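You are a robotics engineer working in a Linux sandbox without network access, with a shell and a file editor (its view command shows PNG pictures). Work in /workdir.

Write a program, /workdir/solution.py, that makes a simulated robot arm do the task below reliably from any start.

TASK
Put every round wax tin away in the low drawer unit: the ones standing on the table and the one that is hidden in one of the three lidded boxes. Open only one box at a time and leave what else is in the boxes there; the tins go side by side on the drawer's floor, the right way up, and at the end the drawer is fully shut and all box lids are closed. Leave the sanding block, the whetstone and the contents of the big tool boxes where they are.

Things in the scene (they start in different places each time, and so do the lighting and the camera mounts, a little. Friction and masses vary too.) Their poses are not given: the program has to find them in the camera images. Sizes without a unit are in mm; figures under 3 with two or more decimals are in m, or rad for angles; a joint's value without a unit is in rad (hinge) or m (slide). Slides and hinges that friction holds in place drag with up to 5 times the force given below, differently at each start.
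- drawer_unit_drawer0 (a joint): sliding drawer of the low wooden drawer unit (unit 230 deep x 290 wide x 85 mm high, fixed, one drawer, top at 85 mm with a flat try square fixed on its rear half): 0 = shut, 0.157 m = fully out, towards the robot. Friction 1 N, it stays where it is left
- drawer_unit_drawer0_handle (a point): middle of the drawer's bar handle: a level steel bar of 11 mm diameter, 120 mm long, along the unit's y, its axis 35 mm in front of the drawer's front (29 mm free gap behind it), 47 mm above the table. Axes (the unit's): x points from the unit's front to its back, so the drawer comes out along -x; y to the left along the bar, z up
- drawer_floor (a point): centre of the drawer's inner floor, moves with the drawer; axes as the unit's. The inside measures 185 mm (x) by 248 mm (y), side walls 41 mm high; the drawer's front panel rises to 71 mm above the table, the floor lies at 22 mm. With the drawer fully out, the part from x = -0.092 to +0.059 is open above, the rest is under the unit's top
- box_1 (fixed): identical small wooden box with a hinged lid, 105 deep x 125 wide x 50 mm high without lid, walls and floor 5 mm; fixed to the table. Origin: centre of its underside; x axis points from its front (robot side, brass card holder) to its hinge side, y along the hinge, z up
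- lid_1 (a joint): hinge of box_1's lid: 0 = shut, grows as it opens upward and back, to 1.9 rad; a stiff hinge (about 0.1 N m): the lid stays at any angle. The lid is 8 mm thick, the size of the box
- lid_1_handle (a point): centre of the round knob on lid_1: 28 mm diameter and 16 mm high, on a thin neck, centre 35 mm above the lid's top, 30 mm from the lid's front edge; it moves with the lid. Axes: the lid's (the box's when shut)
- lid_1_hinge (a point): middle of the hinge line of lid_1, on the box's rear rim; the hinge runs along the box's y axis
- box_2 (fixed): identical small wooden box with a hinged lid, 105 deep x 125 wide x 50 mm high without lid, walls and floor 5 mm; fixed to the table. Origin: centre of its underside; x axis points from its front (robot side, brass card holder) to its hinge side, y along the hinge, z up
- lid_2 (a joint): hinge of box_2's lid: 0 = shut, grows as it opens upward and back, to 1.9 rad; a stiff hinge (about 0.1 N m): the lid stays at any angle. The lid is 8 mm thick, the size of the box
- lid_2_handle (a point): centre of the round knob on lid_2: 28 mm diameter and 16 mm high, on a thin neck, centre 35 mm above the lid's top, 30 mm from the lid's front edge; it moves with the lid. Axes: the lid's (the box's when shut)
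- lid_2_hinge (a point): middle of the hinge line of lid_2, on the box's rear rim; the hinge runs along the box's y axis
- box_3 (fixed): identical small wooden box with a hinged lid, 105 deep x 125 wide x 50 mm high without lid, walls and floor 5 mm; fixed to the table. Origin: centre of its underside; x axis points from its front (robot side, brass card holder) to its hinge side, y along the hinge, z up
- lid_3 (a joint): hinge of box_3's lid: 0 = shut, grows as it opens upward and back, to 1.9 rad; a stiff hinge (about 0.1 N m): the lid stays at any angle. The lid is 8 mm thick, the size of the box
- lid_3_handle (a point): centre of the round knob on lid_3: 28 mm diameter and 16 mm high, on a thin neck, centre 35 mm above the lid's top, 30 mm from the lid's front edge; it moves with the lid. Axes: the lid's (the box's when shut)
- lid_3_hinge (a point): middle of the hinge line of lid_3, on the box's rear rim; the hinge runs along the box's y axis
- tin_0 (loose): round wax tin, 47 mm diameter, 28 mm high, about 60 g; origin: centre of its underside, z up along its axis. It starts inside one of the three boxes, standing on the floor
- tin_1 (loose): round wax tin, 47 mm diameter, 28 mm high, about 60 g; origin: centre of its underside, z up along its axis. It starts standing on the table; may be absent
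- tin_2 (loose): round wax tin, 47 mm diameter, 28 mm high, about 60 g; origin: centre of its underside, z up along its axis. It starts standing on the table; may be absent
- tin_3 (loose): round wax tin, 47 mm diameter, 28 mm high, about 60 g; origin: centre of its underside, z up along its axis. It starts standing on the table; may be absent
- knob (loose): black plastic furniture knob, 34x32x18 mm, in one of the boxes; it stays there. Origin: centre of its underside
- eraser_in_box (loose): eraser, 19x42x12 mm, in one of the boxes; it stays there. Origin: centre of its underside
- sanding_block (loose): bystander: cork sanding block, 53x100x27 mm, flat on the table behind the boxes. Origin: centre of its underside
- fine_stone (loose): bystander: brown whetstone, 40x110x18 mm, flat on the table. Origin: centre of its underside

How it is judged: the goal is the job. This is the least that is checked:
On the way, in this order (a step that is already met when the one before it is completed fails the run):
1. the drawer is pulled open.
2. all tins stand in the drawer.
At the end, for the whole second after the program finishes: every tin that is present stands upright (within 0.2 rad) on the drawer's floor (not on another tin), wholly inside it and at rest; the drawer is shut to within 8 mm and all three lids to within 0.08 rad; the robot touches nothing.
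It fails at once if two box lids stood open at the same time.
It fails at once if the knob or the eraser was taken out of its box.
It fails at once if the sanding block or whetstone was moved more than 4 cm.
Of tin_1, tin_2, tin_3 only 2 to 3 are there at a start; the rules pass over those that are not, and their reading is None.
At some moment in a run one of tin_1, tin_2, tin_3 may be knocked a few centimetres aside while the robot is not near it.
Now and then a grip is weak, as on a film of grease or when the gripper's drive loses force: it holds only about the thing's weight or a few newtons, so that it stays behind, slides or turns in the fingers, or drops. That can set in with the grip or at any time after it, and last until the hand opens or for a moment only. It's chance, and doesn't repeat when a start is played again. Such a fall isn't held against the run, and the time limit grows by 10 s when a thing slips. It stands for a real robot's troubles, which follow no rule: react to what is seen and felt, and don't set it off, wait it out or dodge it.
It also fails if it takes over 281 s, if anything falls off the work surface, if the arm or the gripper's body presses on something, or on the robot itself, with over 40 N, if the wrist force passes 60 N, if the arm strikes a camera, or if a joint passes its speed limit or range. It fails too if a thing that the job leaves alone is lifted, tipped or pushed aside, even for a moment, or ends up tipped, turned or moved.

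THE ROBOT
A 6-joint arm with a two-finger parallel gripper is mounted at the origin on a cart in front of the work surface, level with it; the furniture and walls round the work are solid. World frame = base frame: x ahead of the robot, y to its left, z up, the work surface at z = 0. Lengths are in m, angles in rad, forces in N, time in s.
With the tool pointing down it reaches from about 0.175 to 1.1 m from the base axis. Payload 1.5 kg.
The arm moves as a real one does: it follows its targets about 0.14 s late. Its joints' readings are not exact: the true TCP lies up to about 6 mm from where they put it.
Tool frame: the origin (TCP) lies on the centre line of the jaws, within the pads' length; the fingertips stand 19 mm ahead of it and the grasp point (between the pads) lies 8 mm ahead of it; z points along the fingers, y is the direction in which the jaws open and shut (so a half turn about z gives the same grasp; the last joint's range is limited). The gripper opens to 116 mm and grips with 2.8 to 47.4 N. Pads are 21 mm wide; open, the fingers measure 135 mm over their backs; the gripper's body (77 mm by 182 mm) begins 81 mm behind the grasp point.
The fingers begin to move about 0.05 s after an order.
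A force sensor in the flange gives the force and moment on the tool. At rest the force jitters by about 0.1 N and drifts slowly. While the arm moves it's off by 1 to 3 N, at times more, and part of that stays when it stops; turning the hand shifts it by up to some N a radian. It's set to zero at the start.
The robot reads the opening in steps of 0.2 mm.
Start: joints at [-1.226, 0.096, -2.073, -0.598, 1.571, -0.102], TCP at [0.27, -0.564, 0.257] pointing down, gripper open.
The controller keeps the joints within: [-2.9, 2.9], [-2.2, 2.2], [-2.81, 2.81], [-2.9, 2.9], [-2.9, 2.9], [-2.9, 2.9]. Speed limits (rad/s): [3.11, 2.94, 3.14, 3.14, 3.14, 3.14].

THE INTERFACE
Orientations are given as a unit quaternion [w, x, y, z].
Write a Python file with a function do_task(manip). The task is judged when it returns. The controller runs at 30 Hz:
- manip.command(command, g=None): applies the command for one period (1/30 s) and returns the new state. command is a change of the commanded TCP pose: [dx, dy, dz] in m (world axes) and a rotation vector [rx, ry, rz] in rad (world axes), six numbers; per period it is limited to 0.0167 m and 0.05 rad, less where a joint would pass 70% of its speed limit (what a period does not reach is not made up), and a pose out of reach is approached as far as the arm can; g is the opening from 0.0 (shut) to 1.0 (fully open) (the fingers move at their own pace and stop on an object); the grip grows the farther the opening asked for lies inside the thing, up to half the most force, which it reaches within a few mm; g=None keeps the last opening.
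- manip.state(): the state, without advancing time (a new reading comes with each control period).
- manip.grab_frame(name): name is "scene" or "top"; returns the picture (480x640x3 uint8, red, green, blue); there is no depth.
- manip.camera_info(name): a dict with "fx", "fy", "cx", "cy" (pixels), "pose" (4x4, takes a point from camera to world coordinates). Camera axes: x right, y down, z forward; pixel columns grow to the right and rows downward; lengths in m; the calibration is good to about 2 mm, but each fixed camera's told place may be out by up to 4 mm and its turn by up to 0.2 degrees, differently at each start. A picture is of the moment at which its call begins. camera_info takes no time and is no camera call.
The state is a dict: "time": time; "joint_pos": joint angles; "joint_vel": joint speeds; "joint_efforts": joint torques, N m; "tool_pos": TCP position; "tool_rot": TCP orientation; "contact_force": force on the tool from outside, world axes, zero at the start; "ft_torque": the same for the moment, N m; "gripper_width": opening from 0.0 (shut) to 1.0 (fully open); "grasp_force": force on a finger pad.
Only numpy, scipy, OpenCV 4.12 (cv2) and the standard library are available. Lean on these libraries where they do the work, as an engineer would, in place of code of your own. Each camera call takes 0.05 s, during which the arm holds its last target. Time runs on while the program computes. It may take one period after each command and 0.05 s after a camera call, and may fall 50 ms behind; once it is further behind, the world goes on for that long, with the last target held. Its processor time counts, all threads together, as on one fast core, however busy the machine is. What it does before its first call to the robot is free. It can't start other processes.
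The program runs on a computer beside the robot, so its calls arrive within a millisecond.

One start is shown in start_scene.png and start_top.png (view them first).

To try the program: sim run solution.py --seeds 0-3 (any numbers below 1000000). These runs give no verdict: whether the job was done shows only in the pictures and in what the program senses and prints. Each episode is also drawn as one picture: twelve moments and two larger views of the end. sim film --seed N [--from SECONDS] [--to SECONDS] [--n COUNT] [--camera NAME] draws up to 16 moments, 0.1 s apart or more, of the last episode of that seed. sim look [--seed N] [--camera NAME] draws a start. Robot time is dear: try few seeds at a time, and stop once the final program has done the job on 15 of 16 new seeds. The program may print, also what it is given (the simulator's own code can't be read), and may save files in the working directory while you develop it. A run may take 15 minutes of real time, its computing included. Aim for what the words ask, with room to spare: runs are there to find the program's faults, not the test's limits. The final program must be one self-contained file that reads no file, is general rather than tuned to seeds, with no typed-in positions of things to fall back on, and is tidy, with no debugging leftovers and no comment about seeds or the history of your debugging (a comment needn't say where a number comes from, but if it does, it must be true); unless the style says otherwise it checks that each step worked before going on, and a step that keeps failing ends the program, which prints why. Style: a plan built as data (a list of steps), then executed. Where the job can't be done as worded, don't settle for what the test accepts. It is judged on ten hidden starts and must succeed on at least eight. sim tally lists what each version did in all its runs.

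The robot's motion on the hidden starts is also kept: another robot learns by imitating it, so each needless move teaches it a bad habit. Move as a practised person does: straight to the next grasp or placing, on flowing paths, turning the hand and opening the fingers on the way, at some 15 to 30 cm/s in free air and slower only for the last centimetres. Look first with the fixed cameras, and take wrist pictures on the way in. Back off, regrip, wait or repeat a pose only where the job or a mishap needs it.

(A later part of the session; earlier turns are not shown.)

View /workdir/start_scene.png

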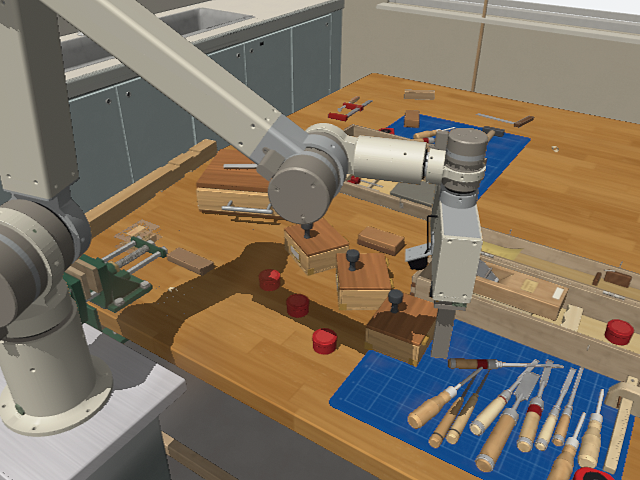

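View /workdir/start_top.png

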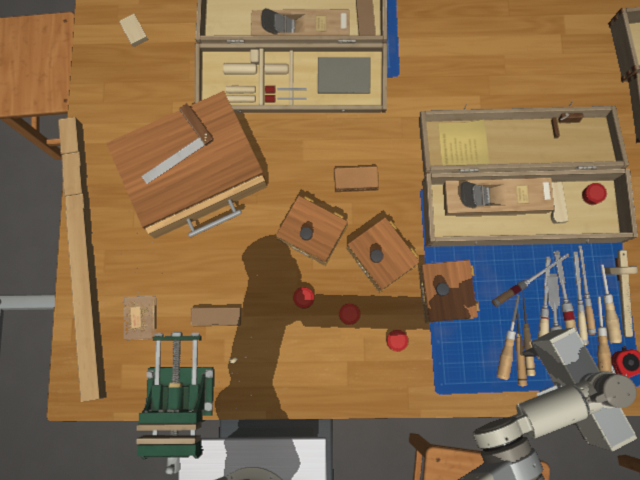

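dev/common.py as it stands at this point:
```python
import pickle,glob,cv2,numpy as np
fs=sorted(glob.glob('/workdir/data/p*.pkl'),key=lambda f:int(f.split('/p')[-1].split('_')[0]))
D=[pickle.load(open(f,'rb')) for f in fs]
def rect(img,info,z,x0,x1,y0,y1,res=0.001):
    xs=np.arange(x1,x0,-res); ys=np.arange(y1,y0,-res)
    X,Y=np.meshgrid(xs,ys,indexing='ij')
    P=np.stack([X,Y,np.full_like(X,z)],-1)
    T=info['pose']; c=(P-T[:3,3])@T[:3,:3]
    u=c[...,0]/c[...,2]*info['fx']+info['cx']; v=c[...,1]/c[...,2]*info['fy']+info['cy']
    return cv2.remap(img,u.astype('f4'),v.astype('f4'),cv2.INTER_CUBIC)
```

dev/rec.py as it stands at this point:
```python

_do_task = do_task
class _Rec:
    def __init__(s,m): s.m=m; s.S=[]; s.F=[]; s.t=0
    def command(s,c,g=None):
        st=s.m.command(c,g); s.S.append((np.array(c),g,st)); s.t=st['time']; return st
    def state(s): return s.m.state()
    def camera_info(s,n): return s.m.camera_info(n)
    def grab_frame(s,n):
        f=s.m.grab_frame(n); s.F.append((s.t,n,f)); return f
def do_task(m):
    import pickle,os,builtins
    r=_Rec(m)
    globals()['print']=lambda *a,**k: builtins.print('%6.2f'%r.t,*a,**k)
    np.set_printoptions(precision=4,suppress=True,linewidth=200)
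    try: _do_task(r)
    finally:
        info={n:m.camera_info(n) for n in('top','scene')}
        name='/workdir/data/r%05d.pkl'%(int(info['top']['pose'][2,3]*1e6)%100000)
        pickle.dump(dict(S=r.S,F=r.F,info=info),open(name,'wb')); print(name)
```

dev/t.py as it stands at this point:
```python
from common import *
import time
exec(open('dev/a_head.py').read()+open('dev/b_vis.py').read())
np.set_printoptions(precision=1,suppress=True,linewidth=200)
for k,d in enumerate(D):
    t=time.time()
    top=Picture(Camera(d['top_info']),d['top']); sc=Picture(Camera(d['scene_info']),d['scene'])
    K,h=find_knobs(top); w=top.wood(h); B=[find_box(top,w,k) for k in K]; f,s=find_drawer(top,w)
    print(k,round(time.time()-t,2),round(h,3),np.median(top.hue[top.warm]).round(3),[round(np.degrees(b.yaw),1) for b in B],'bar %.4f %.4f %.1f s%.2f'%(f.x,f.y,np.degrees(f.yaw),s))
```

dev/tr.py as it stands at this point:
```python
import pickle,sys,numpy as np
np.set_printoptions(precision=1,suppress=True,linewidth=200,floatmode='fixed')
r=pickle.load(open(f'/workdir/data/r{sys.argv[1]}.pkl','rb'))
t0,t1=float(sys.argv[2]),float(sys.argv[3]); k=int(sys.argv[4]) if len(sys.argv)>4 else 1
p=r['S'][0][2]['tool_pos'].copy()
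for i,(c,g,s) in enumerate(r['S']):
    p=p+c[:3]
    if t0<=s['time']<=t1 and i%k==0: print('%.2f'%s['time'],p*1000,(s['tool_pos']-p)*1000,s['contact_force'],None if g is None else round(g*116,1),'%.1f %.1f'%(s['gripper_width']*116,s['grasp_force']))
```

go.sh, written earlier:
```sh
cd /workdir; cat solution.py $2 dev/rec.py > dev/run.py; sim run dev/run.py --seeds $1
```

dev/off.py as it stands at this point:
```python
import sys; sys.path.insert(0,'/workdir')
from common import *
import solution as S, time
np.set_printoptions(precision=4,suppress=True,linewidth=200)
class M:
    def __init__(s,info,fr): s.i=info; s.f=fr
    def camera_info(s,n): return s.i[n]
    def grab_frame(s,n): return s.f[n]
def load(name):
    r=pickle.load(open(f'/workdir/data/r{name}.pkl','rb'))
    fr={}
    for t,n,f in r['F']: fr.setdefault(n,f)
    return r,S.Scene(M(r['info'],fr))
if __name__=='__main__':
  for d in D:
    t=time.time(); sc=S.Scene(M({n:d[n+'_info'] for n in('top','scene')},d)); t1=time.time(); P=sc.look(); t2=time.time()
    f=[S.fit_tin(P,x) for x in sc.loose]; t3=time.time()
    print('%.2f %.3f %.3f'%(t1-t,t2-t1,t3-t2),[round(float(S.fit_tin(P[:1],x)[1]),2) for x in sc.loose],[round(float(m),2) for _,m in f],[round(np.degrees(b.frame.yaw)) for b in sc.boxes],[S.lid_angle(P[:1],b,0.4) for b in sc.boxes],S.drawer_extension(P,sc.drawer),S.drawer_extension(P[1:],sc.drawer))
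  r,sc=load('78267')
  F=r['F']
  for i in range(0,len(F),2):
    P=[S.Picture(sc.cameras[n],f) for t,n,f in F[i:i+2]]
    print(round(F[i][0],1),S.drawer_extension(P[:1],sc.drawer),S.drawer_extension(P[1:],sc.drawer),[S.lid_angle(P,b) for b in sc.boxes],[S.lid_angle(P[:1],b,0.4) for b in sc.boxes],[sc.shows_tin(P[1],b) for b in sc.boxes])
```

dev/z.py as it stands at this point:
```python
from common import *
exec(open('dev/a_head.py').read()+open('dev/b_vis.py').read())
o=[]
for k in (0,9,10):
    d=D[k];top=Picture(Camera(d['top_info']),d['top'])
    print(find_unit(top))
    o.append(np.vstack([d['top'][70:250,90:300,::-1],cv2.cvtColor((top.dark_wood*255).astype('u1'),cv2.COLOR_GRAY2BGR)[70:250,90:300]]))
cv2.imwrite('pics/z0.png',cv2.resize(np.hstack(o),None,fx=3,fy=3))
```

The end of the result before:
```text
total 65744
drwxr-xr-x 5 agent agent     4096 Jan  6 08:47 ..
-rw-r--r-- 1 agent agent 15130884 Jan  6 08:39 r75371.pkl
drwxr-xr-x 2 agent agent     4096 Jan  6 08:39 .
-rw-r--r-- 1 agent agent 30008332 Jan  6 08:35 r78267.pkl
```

```bash
cd /workdir; cat > dev/rec.py <<'E'

_do_task = do_task
class _Rec:
    def __init__(s,m):
        s.m=m; s.t=0
        info={n:m.camera_info(n) for n in('top','scene')}
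        s.name='/workdir/data/s%05d.pkl'%(int(info['top']['pose'][2,3]*1e6)%100000)
        s.f=open(s.name,'wb',buffering=0); s.put(('info',info))
    def put(s,x):
        import pickle; s.f.write(pickle.dumps(x))
    def command(s,c,g=None):
        st=s.m.command(c,g); s.put(('S',(np.array(c),g,st))); s.t=st['time']; return st
    def state(s): return s.m.state()
    def camera_info(s,n): return s.m.camera_info(n)
    def grab_frame(s,n):
        f=s.m.grab_frame(n); s.put(('F',(s.t,n,f))); return f
def do_task(m):
    import builtins
    r=_Rec(m)
    globals()['print']=lambda *a,**k: builtins.print('%6.2f'%r.t,*a,**k,flush=True)
    np.set_printoptions(precision=3,suppress=True,linewidth=200)
    print(r.name)
    _do_task(r)
    r.grab_frame('top'); r.grab_frame('scene')
E
cat >> dev/common.py <<'E'
def rec(name):
    import os
    if os.path.exists(f'/workdir/data/r{name}.pkl') and not os.path.exists(f'/workdir/data/s{name}.pkl'): return pickle.load(open(f'/workdir/data/r{name}.pkl','rb'))
    r=dict(S=[],F=[]); f=open(f'/workdir/data/s{name}.pkl','rb')
    while True:
        try: k,v=pickle.load(f)
        except Exception: return r
        if k=='info': r[k]=v
        else: r[k].append(v)
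E
sed -i "s#^r=pickle.load.*#from common import rec; r=rec(sys.argv[1])#" dev/fr.py dev/tr.py
sed -i "s#r=pickle.load(open(f'/workdir/data/r{name}.pkl','rb'))#r=rec(name)#" dev/off.py
cat > dev/t.py <<'E'
from off import *
for d in D:
    sc=S.Scene(M({n:d[n+'_info'] for n in('top','scene')},d))
    L=sc.drawer.shut.to_local(sc.boxes[0].frame.to_world(S.outline(S.BOX_HALF,0.05)))
    i=L[:,1].argmax(); m=L[:,1]>-0.145
    T=sc.drawer.shut.to_local([t.centre for t in sc.loose])
    print('corner',L[i,:2]*1000,'blocked at',(35-L[m,0].max()*1000).round() if m.any() else None,'tin',T[T[:,1].argmax(),:2]*1000)
r,sc=load('78267')
f=[f for t,n,f in r['F'] if n=='top'][-1]
fr=sc.drawer.shut
o=[]
for z in (0.071,0.022):
    xs,ys=np.meshgrid(np.arange(0.1,-0.2,-0.0005),np.arange(0.2,-0.2,-0.0005),indexing='ij')
    uv=sc.cameras['top'].project(fr.to_world(np.stack([xs,ys,xs*0+z],-1))).astype('f4')
    im=cv2.remap(f,uv,None,cv2.INTER_CUBIC)[...,::-1].copy()
    for x in(50,-114,-93.5): cv2.line(im,(0,int((100-x)*2)),(60,int((100-x)*2)),(255,0,0))
    for y in(145,124,-124,-145): cv2.line(im,(int((200-y)*2),480),(int((200-y)*2),440),(255,0,0))
    o.append(im)
cv2.imwrite('pics/z0.png',np.hstack(o))
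E
python3 dev/t.py
```

View /workdir/pics/z0.png

```text
corner [ -52.0324 -141.3828] blocked at 84.0 tin [-191.7195 -144.242 ]
corner [-106.0254 -137.1735] blocked at 137.0 tin [-212.1436 -126.8908]
corner [ -75.4111 -120.3939] blocked at 90.0 tin [-190.3418 -122.3   ]
corner [ -44.1871 -144.0726] blocked at 79.0 tin [-202.703  -130.7951]
corner [ -69.1526 -156.6072] blocked at None tin [-227.062  -150.6584]
corner [ -98.0725 -157.0466] blocked at None tin [-241.0083 -141.3635]
corner [ -47.5729 -139.4679] blocked at 78.0 tin [-210.4137 -125.0838]
corner [ -89.2936 -160.9876] blocked at None tin [-214.1886 -169.5571]
corner [ -74.1406 -160.1718] blocked at None tin [-244.319  -142.8176]
corner [ -84.3912 -104.8813] blocked at 79.0 tin [-247.3836  -89.2284]
corner [ -80.1956 -142.1046] blocked at 112.0 tin [-205.8637 -151.0801]
corner [ -60.3443 -149.0102] blocked at None tin [-207.1068 -161.4776]
```

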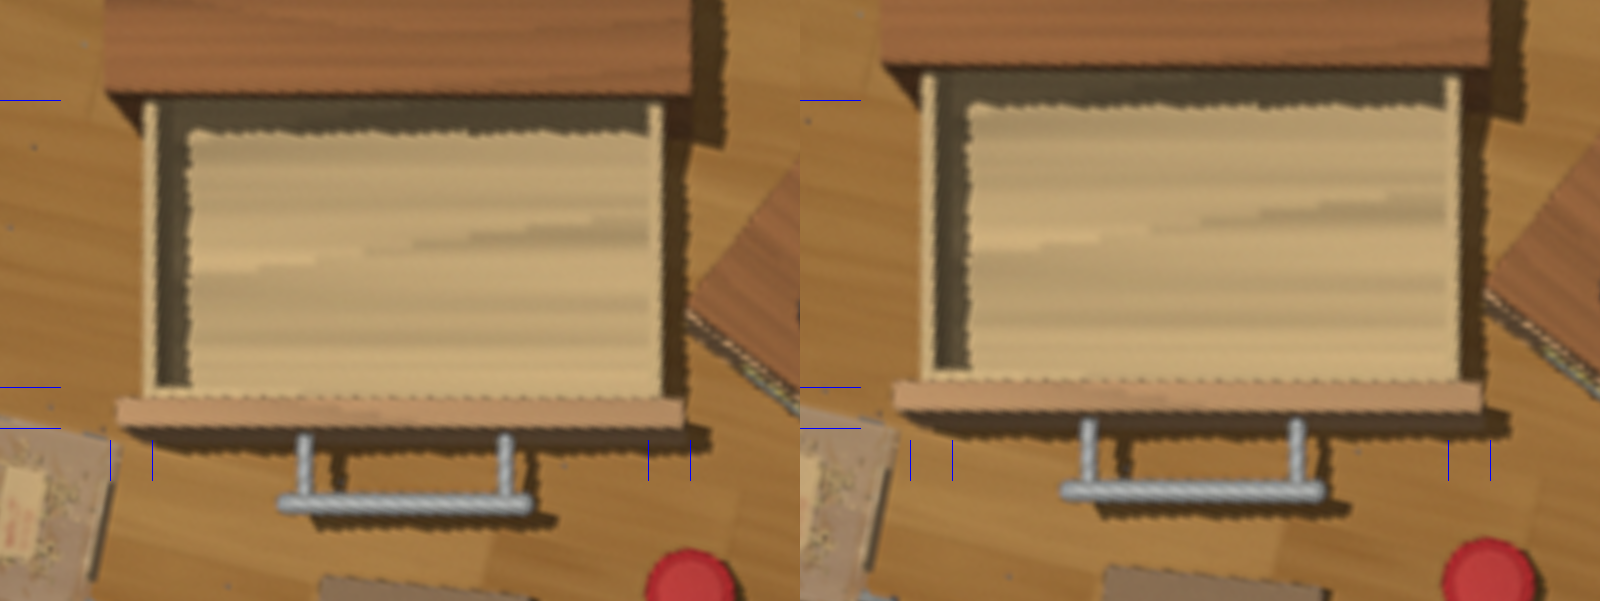

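```bash
cd /workdir; time sim look --seed 100 --camera top; python3 -c "
import cv2;print(cv2.imread('pics/look_100.png').shape)"; ls pics
```

```text
picture: /workdir/pics/look_3.png
f_scene.png
f_top.png
film_13_0.png
film_14_1.png
film_16_2.png
film_16_3.png
look_1.png
look_3.png
m_scene0.png
m_scene1.png
m_top0.png
m_top1.png
z0.png
z1.png

real	0m14.006s
user	0m0.076s
sys	0m0.022s
[ WARN:0@0.019] global loadsave.cpp:275 findDecoder imread_('pics/look_100.png'): can't open/read file: check file path/integrity
Traceback (most recent call last):
  File "<string>", line 2, in <module>
    import cv2;print(cv2.imread('pics/look_100.png').shape)
                     ^^^^^^^^^^^^^^^^^^^^^^^^^^^^^^^^^^^^^
AttributeError: 'NoneType' object has no attribute 'shape'
```

```bash
cd /workdir; mkdir -p looks; cp pics/look_3.png looks/100.png; python3 -c "
import cv2;print(cv2.imread('looks/100.png').shape)"; for s in $(seq 101 150); do p=$(sim look --seed $s --camera top | awk '{print $2}'); mv $p looks/$s.png || break; done; ls looks | wc -l
cat > dev/t2.py <<'E'
from off import *
info={n:D[7][n+'_info'] for n in('top','scene')}
info['top']=dict(info['top']); P=info['top']['pose'].copy(); P[:3,3]=[0.33,-0.155,1.388]; info['top']['pose']=P
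out=[]
for f in sorted(glob.glob('looks/*.png'))+['start_top.png']:
    im=cv2.imread(f)[...,::-1].copy()
    try: sc=S.Scene(M(info,dict(top=im,scene=im*0)))
    except S.StepFailed as e: print(f,'FAIL',e); continue
    L=sc.drawer.shut.to_local(sc.boxes[0].frame.to_world(S.outline(S.BOX_HALF,0.05)))
    i=L[:,1].argmax(); m=L[:,1]>-0.1415
    T=sc.drawer.shut.to_local([t.centre for t in sc.loose])
    print(f,len(sc.loose),[round(np.degrees(b.frame.yaw)) for b in sc.boxes],'corner',(L[i,:2]*1000).round(),'blocked at',(35-L[m,0].max()*1000).round() if m.any() else None,'tin',(T[T[:,1].argmax(),:2]*1000).round())
E
python3 dev/t2.py
```

```text
(480, 640, 3)
51
looks/100.png 3 [-23, -59, -88] corner [ -57. -162.] blocked at None tin [-227. -152.]
looks/101.png 2 [-29, -57, -88] corner [ -88. -108.] blocked at 93.0 tin [-208. -123.]
looks/102.png 3 [-24, -57, -82] corner [ -55. -153.] blocked at None tin [-199. -147.]
looks/103.png 2 [-25, -55, -92] corner [ -63. -119.] blocked at 79.0 tin [-287. -166.]
looks/104.png 2 [-26, -56, -87] corner [ -79. -153.] blocked at None tin [-196. -152.]
looks/105.png 3 [-24, -53, -86] corner [ -95. -162.] blocked at None tin [-229. -141.]
looks/106.png 2 [-30, -62, -93] corner [ -57. -125.] blocked at 78.0 tin [-263. -187.]
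looks/107.png 3 [-20, -58, -82] corner [ -92. -127.] blocked at 115.0 tin [-222. -122.]
looks/108.png 2 [-24, -58, -92] corner [-101. -150.] blocked at None tin [-308. -233.]
looks/109.png 2 [-27, -58, -86] corner [ -74. -171.] blocked at None tin [-204. -171.]
looks/110.png 2 [-26, -61, -88] corner [ -97. -121.] blocked at 111.0 tin [-284. -224.]
looks/111.png 2 [-20, -54, -82] corner [ -62. -126.] blocked at 82.0 tin [-199.  -85.]
looks/112.png 2 [-27, -53, -87] corner [ -69. -171.] blocked at None tin [-187. -175.]
looks/113.png 2 [-31, -57, -88] corner [ -54. -107.] blocked at 59.0 tin [-169. -106.]
looks/114.png 2 [-26, -62, -84] corner [ -75. -104.] blocked at 76.0 tin [-196.  -79.]
looks/115.png 3 [-27, -60, -86] corner [-112. -121.] blocked at 131.0 tin [-212. -124.]
looks/116.png 2 [-27, -61, -92] corner [ -87. -138.] blocked at 119.0 tin [-284. -201.]
looks/117.png 2 [-28, -60, -86] corner [ -75. -120.] blocked at 90.0 tin [-199. -122.]
looks/118.png 2 [-23, -55, -88] corner [ -92. -174.] blocked at None tin [-268. -250.]
looks/119.png 2 [-29, -52, -88] corner [ -66. -171.] blocked at None tin [-239. -165.]
looks/120.png 2 [-27, -57, -89] corner [ -76. -103.] blocked at 78.0 tin [-228. -103.]
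looks/121.png 3 [-27, -55, -87] corner [ -67. -116.] blocked at 78.0 tin [-206. -118.]
looks/122.png 2 [-29, -54, -86] corner [ -52. -135.] blocked at 82.0 tin [-287. -227.]
looks/123.png 3 [-29, -61, -88] corner [ -74. -116.] blocked at 84.0 tin [-192. -112.]
looks/124.png 2 [-24, -59, -87] corner [ -84. -127.] blocked at 106.0 tin [-305. -191.]
looks/125.png 3 [-24, -56, -93] corner [ -98. -133.] blocked at 122.0 tin [-205. -130.]
looks/126.png 2 [-21, -60, -89] corner [-111. -143.] blocked at None tin [-211. -133.]
looks/127.png 3 [-23, -60, -90] corner [ -78. -101.] blocked at 77.0 tin [-219.  -97.]
looks/128.png 3 [-22, -57, -89] corner [-100. -129.] blocked at 122.0 tin [-216. -112.]
looks/129.png 2 [-29, -54, -87] corner [ -62. -108.] blocked at 70.0 tin [-232.  -84.]
looks/130.png 2 [-25, -53, -87] corner [ -55. -123.] blocked at 72.0 tin [-273. -194.]
looks/131.png 2 [-26, -56, -92] corner [ -87. -138.] blocked at 119.0 tin [-268. -265.]
looks/132.png 3 [-24, -55, -92] corner [ -73. -142.] blocked at None tin [-225.  -98.]
looks/133.png 2 [-21, -54, -87] corner [ -92. -133.] blocked at 119.0 tin [-208. -104.]
looks/134.png 2 [-24, -58, -91] corner [-103. -107.] blocked at 107.0 tin [-225.  -90.]
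looks/135.png 2 [-27, -61, -90] corner [ -96. -100.] blocked at 97.0 tin [-214.  -67.]
looks/136.png 2 [-30, -62, -89] corner [ -35. -125.] blocked at 55.0 tin [-251. -196.]
looks/137.png 3 [-26, -53, -87] corner [ -84. -116.] blocked at 95.0 tin [-239.  -98.]
looks/138.png 2 [-29, -59, -91] corner [ -73. -136.] blocked at 104.0 tin [-297. -209.]
looks/139.png 3 [-30, -62, -91] corner [ -40. -170.] blocked at None tin [-216. -148.]
looks/140.png 3 [-29, -55, -92] corner [ -68. -154.] blocked at None tin [-221. -131.]
looks/141.png 2 [-28, -58, -91] corner [ -76. -174.] blocked at None tin [-241. -160.]
looks/142.png 2 [-29, -55, -91] corner [ -47. -101.] blocked at 52.0 tin [-196.  -74.]
looks/143.png 2 [-29, -53, -83] corner [ -70. -147.] blocked at None tin [-205. -153.]
looks/144.png 3 [-22, -56, -90] corner [ -81. -133.] blocked at 108.0 tin [-183. -117.]
looks/145.png 2 [-25, -59, -89] corner [ -53. -136.] blocked at 82.0 tin [-187. -158.]
looks/146.png 2 [-22, -57, -88] corner [ -66. -143.] blocked at None tin [-283. -207.]
looks/147.png 3 [-23, -59, -83] corner [ -88. -152.] blocked at None tin [-248. -141.]
looks/148.png 3 [-29, -52, -85] corner [ -81. -115.] blocked at 96.0 tin [-232. -111.]
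looks/149.png 3 [-23, -62, -91] corner [ -75. -120.] blocked at 90.0 tin [-204. -118.]
looks/150.png 3 [-29, -56, -85] corner [ -47. -166.] blocked at None tin [-209. -160.]
start_top.png 3 [-29, -55, -85] corner [ -81. -109.] blocked at 94.0 tin [-233. -108.]
```

```bash
cd /workdir; cat > dev/exp3.py <<'E'

def do_task(m):
    job=Job(m); arm,drawer=job.arm,job.scene.drawer
    L=drawer.shut.to_local(job.scene.boxes[0].frame.to_world(outline(BOX_HALF,0.05)))
    k=L[:,1]>-0.1415; print('predicted',35-L[k,0].max()*1000 if k.any() else None, L[L[:,1].argmax()])
    yaw, opening = drawer.shut.yaw - np.pi / 2, 2 * BAR_RADIUS + 0.020
    job.reach(job.route(drawer.bar(0) - 0.004 * UP, yaw, opening, final=0.03))
    arm.grip(2 * BAR_RADIUS, LIGHT_SQUEEZE)
    d=drawer.shut.axes[0]
    r=arm.move([Waypoint(drawer.bar(0.15) - 0.004 * UP, yaw, 0.03)],lambda:arm.force_rise(d)>10)
    arm.halt(); print(r,drawer.shut.to_local(arm.position)); arm.release(opening)
    arm.move([Waypoint(arm.target[:3]+0.1*UP,yaw),Waypoint(drawer.shut.to_world((-0.26, 0.17, 0.22)),yaw)],linger=4)
    print(drawer_extension(job.scene.look(),drawer))
E
bash dev/go.sh 3-3 dev/exp3.py;  bash dev/go.sh 142-142 dev/exp3.py
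```

```text
seed 3: stopped at 7.68 s: the program stopped with an error, or used up its computing time (7.68 s, 0.18 s of it while the program computed)
  peaks (forces smoothed over 0.04 s; joint_speed as a share of its limit): {'wrist_N': 46.63, 'joint_speed': 0.19}
  printed:
      0.00 /workdir/data/s97344.pkl
      0.00 predicted 91.91487283605157 [-0.075 -0.12   0.05 ]
      7.45 True [-0.089  0.     0.044]
    Traceback (most recent call last):
      File "/workdir/dev/run.py", line 1049, in do_task
        _do_task(r)
        ~~~~~~~~^^^
      File "/workdir/dev/run.py", line 1025, in do_task
        arm.move([Waypoint(arm.target[:3]+0.1*UP,yaw),Waypoint(drawer.shut.to_world((-0.26, 0.17, 0.22)),yaw)],linger=4)
        ~~~~~~~~^^^^^^^^^^^^^^^^^^^^^^^^^^^^^^^^^^^^^^^^^^^^^^^^^^^^^^^^^^^^^^^^^^^^^^^^^^^^^^^^^^^^^^^^^^^^^^^^^^^^^^^^
      File "/workdir/dev/run.py", line 655, in move
        raise StepFailed("the hand ran into something")
    program.StepFailed: the hand ran into something
seed 3 drawn, picture: /workdir/pics/film_17_3.png
1 run
seed 142: stopped at 6.27 s: the program stopped with an error, or used up its computing time (6.27 s, 0.07 s of it while the program computed)
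  peaks (forces smoothed over 0.04 s; joint_speed as a share of its limit): {'wrist_N': 40.54, 'joint_speed': 0.18}
  printed:
      0.00 /workdir/data/s79451.pkl
      0.00 predicted 54.535236478109255 [-0.049 -0.101  0.05 ]
      6.00 True [-0.049  0.     0.044]
    Traceback (most recent call last):
      File "/workdir/dev/run.py", line 1049, in do_task
        _do_task(r)
        ~~~~~~~~^^^
      File "/workdir/dev/run.py", line 1025, in do_task
        arm.move([Waypoint(arm.target[:3]+0.1*UP,yaw),Waypoint(drawer.shut.to_world((-0.26, 0.17, 0.22)),yaw)],linger=4)
        ~~~~~~~~^^^^^^^^^^^^^^^^^^^^^^^^^^^^^^^^^^^^^^^^^^^^^^^^^^^^^^^^^^^^^^^^^^^^^^^^^^^^^^^^^^^^^^^^^^^^^^^^^^^^^^^^
      File "/workdir/dev/run.py", line 655, in move
        raise StepFailed("the hand ran into something")
    program.StepFailed: the hand ran into something
seed 142 drawn, picture: /workdir/pics/film_18_142.png
1 run
```

```bash
cd /workdir; python3 dev/tr.py 97344 7.0 8; python3 dev/tr.py 79451 5.5 8; python3 -c "
import cv2,numpy as np
a=cv2.imread('pics/film_18_142.png')[675:,:]; b=cv2.imread('looks/142.png')[80:380,90:490]
cv2.imwrite('pics/z0.png',np.vstack([a,cv2.resize(b,None,fx=3,fy=3,interpolation=cv2.INTER_CUBIC)]))"
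```

View /workdir/pics/z0.png

```text
7.02 [517.5  49.8  51.0] [6.7 2.8 0.5] [ 1.4  6.8 -1.3] None 10.6 18.2
7.05 [516.6  49.5  51.0] [6.7 2.8 0.5] [ 1.5  7.0 -1.4] None 10.6 18.2
7.08 [515.6  49.1  51.0] [6.7 2.8 0.5] [ 1.6  6.9 -1.6] None 10.6 18.2
7.12 [514.7  48.8  51.0] [6.7 2.8 0.5] [ 1.6  7.1 -1.9] None 10.6 18.2
7.15 [513.8  48.4  51.0] [6.7 2.8 0.5] [ 1.8  7.0 -2.2] None 10.6 18.2
7.18 [512.8  48.1  51.0] [6.7 2.8 0.5] [ 1.4  7.2 -1.9] None 10.6 18.2
7.22 [511.9  47.7  51.0] [6.7 2.8 0.5] [ 1.6  6.9 -2.2] None 10.6 18.2
7.25 [510.9  47.4  51.0] [6.7 2.8 0.5] [ 1.8  7.0 -2.0] None 10.6 18.2
7.28 [510.0  47.0  51.0] [6.7 2.8 0.5] [ 1.6  6.7 -1.8] None 10.6 18.2
7.32 [509.1  46.7  51.0] [6.7 2.8 0.4] [ 1.0  7.1 -2.1] None 10.6 18.2
7.35 [508.1  46.4  51.0] [6.7 2.8 0.4] [ 1.0  7.0 -2.0] None 10.6 18.2
7.38 [507.2  46.0  51.0] [6.6 2.7 0.4] [ 1.1  7.1 -2.1] None 10.6 18.2
7.42 [506.3  45.7  51.0] [7.0 2.9 0.6] [ 20.6   8.8 -24.3] None 10.6 18.2
7.45 [513.3  48.6  51.6] [-0.2 -0.1  0.1] [ 31.3  10.7 -39.5] None 10.6 19.0
7.48 [513.3  48.6  51.6] [-0.3 -0.1  0.1] [ 30.2  10.8 -38.9] 31.0 10.6 18.8
7.52 [513.3  48.6  51.6] [-0.4 -0.2  0.2] [ 13.4   8.9 -16.4] 31.0 11.1 7.6
7.55 [513.3  48.6  51.6] [-0.5 -1.1  0.2] [ 0.7 -1.7 -0.9] 31.0 13.5 0.0
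7.58 [513.3  48.6  51.6] [-0.5 -1.2  0.2] [ 0.4 -0.4 -0.4] 31.0 16.9 0.0
7.62 [513.3  48.6  51.6] [-0.5 -1.2  0.2] [-0.0 -0.2 -0.5] 31.0 20.7 0.0
7.65 [513.3  48.6  52.3] [-0.5 -1.2 -0.5] [ 0.3 -0.3 -0.3] None 24.8 0.0
7.68 [512.9  47.3  51.8] [-0.1  0.0 -0.0] [0.1 0.1 0.1] None 27.9 0.0
5.50 [557.3  46.8  51.0] [7.5 3.9 0.7] [-2.3  9.0  3.3] None 10.6 18.3
5.53 [556.4  46.3  51.0] [7.4 3.9 0.7] [-1.8  9.0  3.5] None 10.6 18.3
5.57 [555.5  45.9  51.0] [7.4 3.9 0.7] [-2.1  9.1  3.3] None 10.6 18.3
5.60 [554.6  45.5  51.0] [7.4 3.9 0.7] [-1.5  9.0  3.3] None 10.6 18.3
5.63 [553.7  45.1  51.0] [7.4 3.9 0.7] [-1.7  9.0  3.4] None 10.6 18.3
5.67 [552.7  44.7  51.0] [7.4 3.8 0.7] [-2.0  8.7  3.2] None 10.6 18.3
5.70 [551.8  44.2  51.0] [7.4 3.8 0.6] [-2.0  8.3  3.1] None 10.6 18.3
5.73 [550.9  43.8  51.0] [7.4 3.8 0.6] [-1.8  8.5  3.1] None 10.6 18.3
5.77 [550.0  43.4  51.0] [7.4 3.8 0.6] [-2.0  8.4  3.2] None 10.6 18.3
5.80 [549.1  43.0  51.0] [7.4 3.8 0.6] [-2.0  8.9  2.8] None 10.6 18.3
5.83 [548.2  42.6  51.0] [7.4 3.8 0.6] [-2.1  8.9  3.2] None 10.6 18.3
5.87 [547.3  42.1  51.0] [7.4 3.8 0.6] [-2.0  9.0  3.1] None 10.6 18.3
5.90 [546.4  41.7  51.0] [7.4 3.8 0.6] [-1.9  8.6  3.2] None 10.6 18.3
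5.93 [545.5  41.3  51.0] [7.4 3.8 0.6] [-1.9  8.9  3.0] None 10.6 18.3
5.97 [544.6  40.9  51.0] [7.7 4.0 0.7] [ 17.3  10.4 -17.6] None 10.6 17.8
6.00 [552.3  44.9  51.8] [-0.2 -0.1  0.1] [ 28.1  12.3 -33.1] None 10.6 18.6
6.03 [552.3  44.9  51.8] [-0.3 -0.1  0.1] [ 26.6  12.9 -32.0] 31.0 10.6 18.6
6.07 [552.3  44.9  51.8] [-0.4 -0.2  0.1] [ 14.3  10.8 -16.7] 31.0 11.1 8.4
6.10 [552.3  44.9  51.8] [-0.4 -1.3  0.2] [ 1.1 -2.0  0.6] 31.0 13.5 0.0
6.13 [552.3  44.9  51.8] [-0.5 -1.5  0.2] [-0.2  0.1 -0.6] 31.0 16.9 0.0
6.17 [552.3  44.9  51.8] [-0.4 -1.5  0.2] [-0.6  0.3 -0.6] 31.0 20.7 0.0
6.20 [552.3  44.9  52.5] [-0.4 -1.5 -0.5] [ 0.0  0.3 -0.1] None 24.8 0.0
6.23 [552.3  44.9  53.8] [-0.5 -1.5 -1.9] [ 0.1 -0.1 -0.3] None 27.9 0.0
6.27 [551.9  43.3  51.9] [-0.2  0.0 -0.2] [ 0.2 -0.0 -0.4] None 29.4 0.0
```

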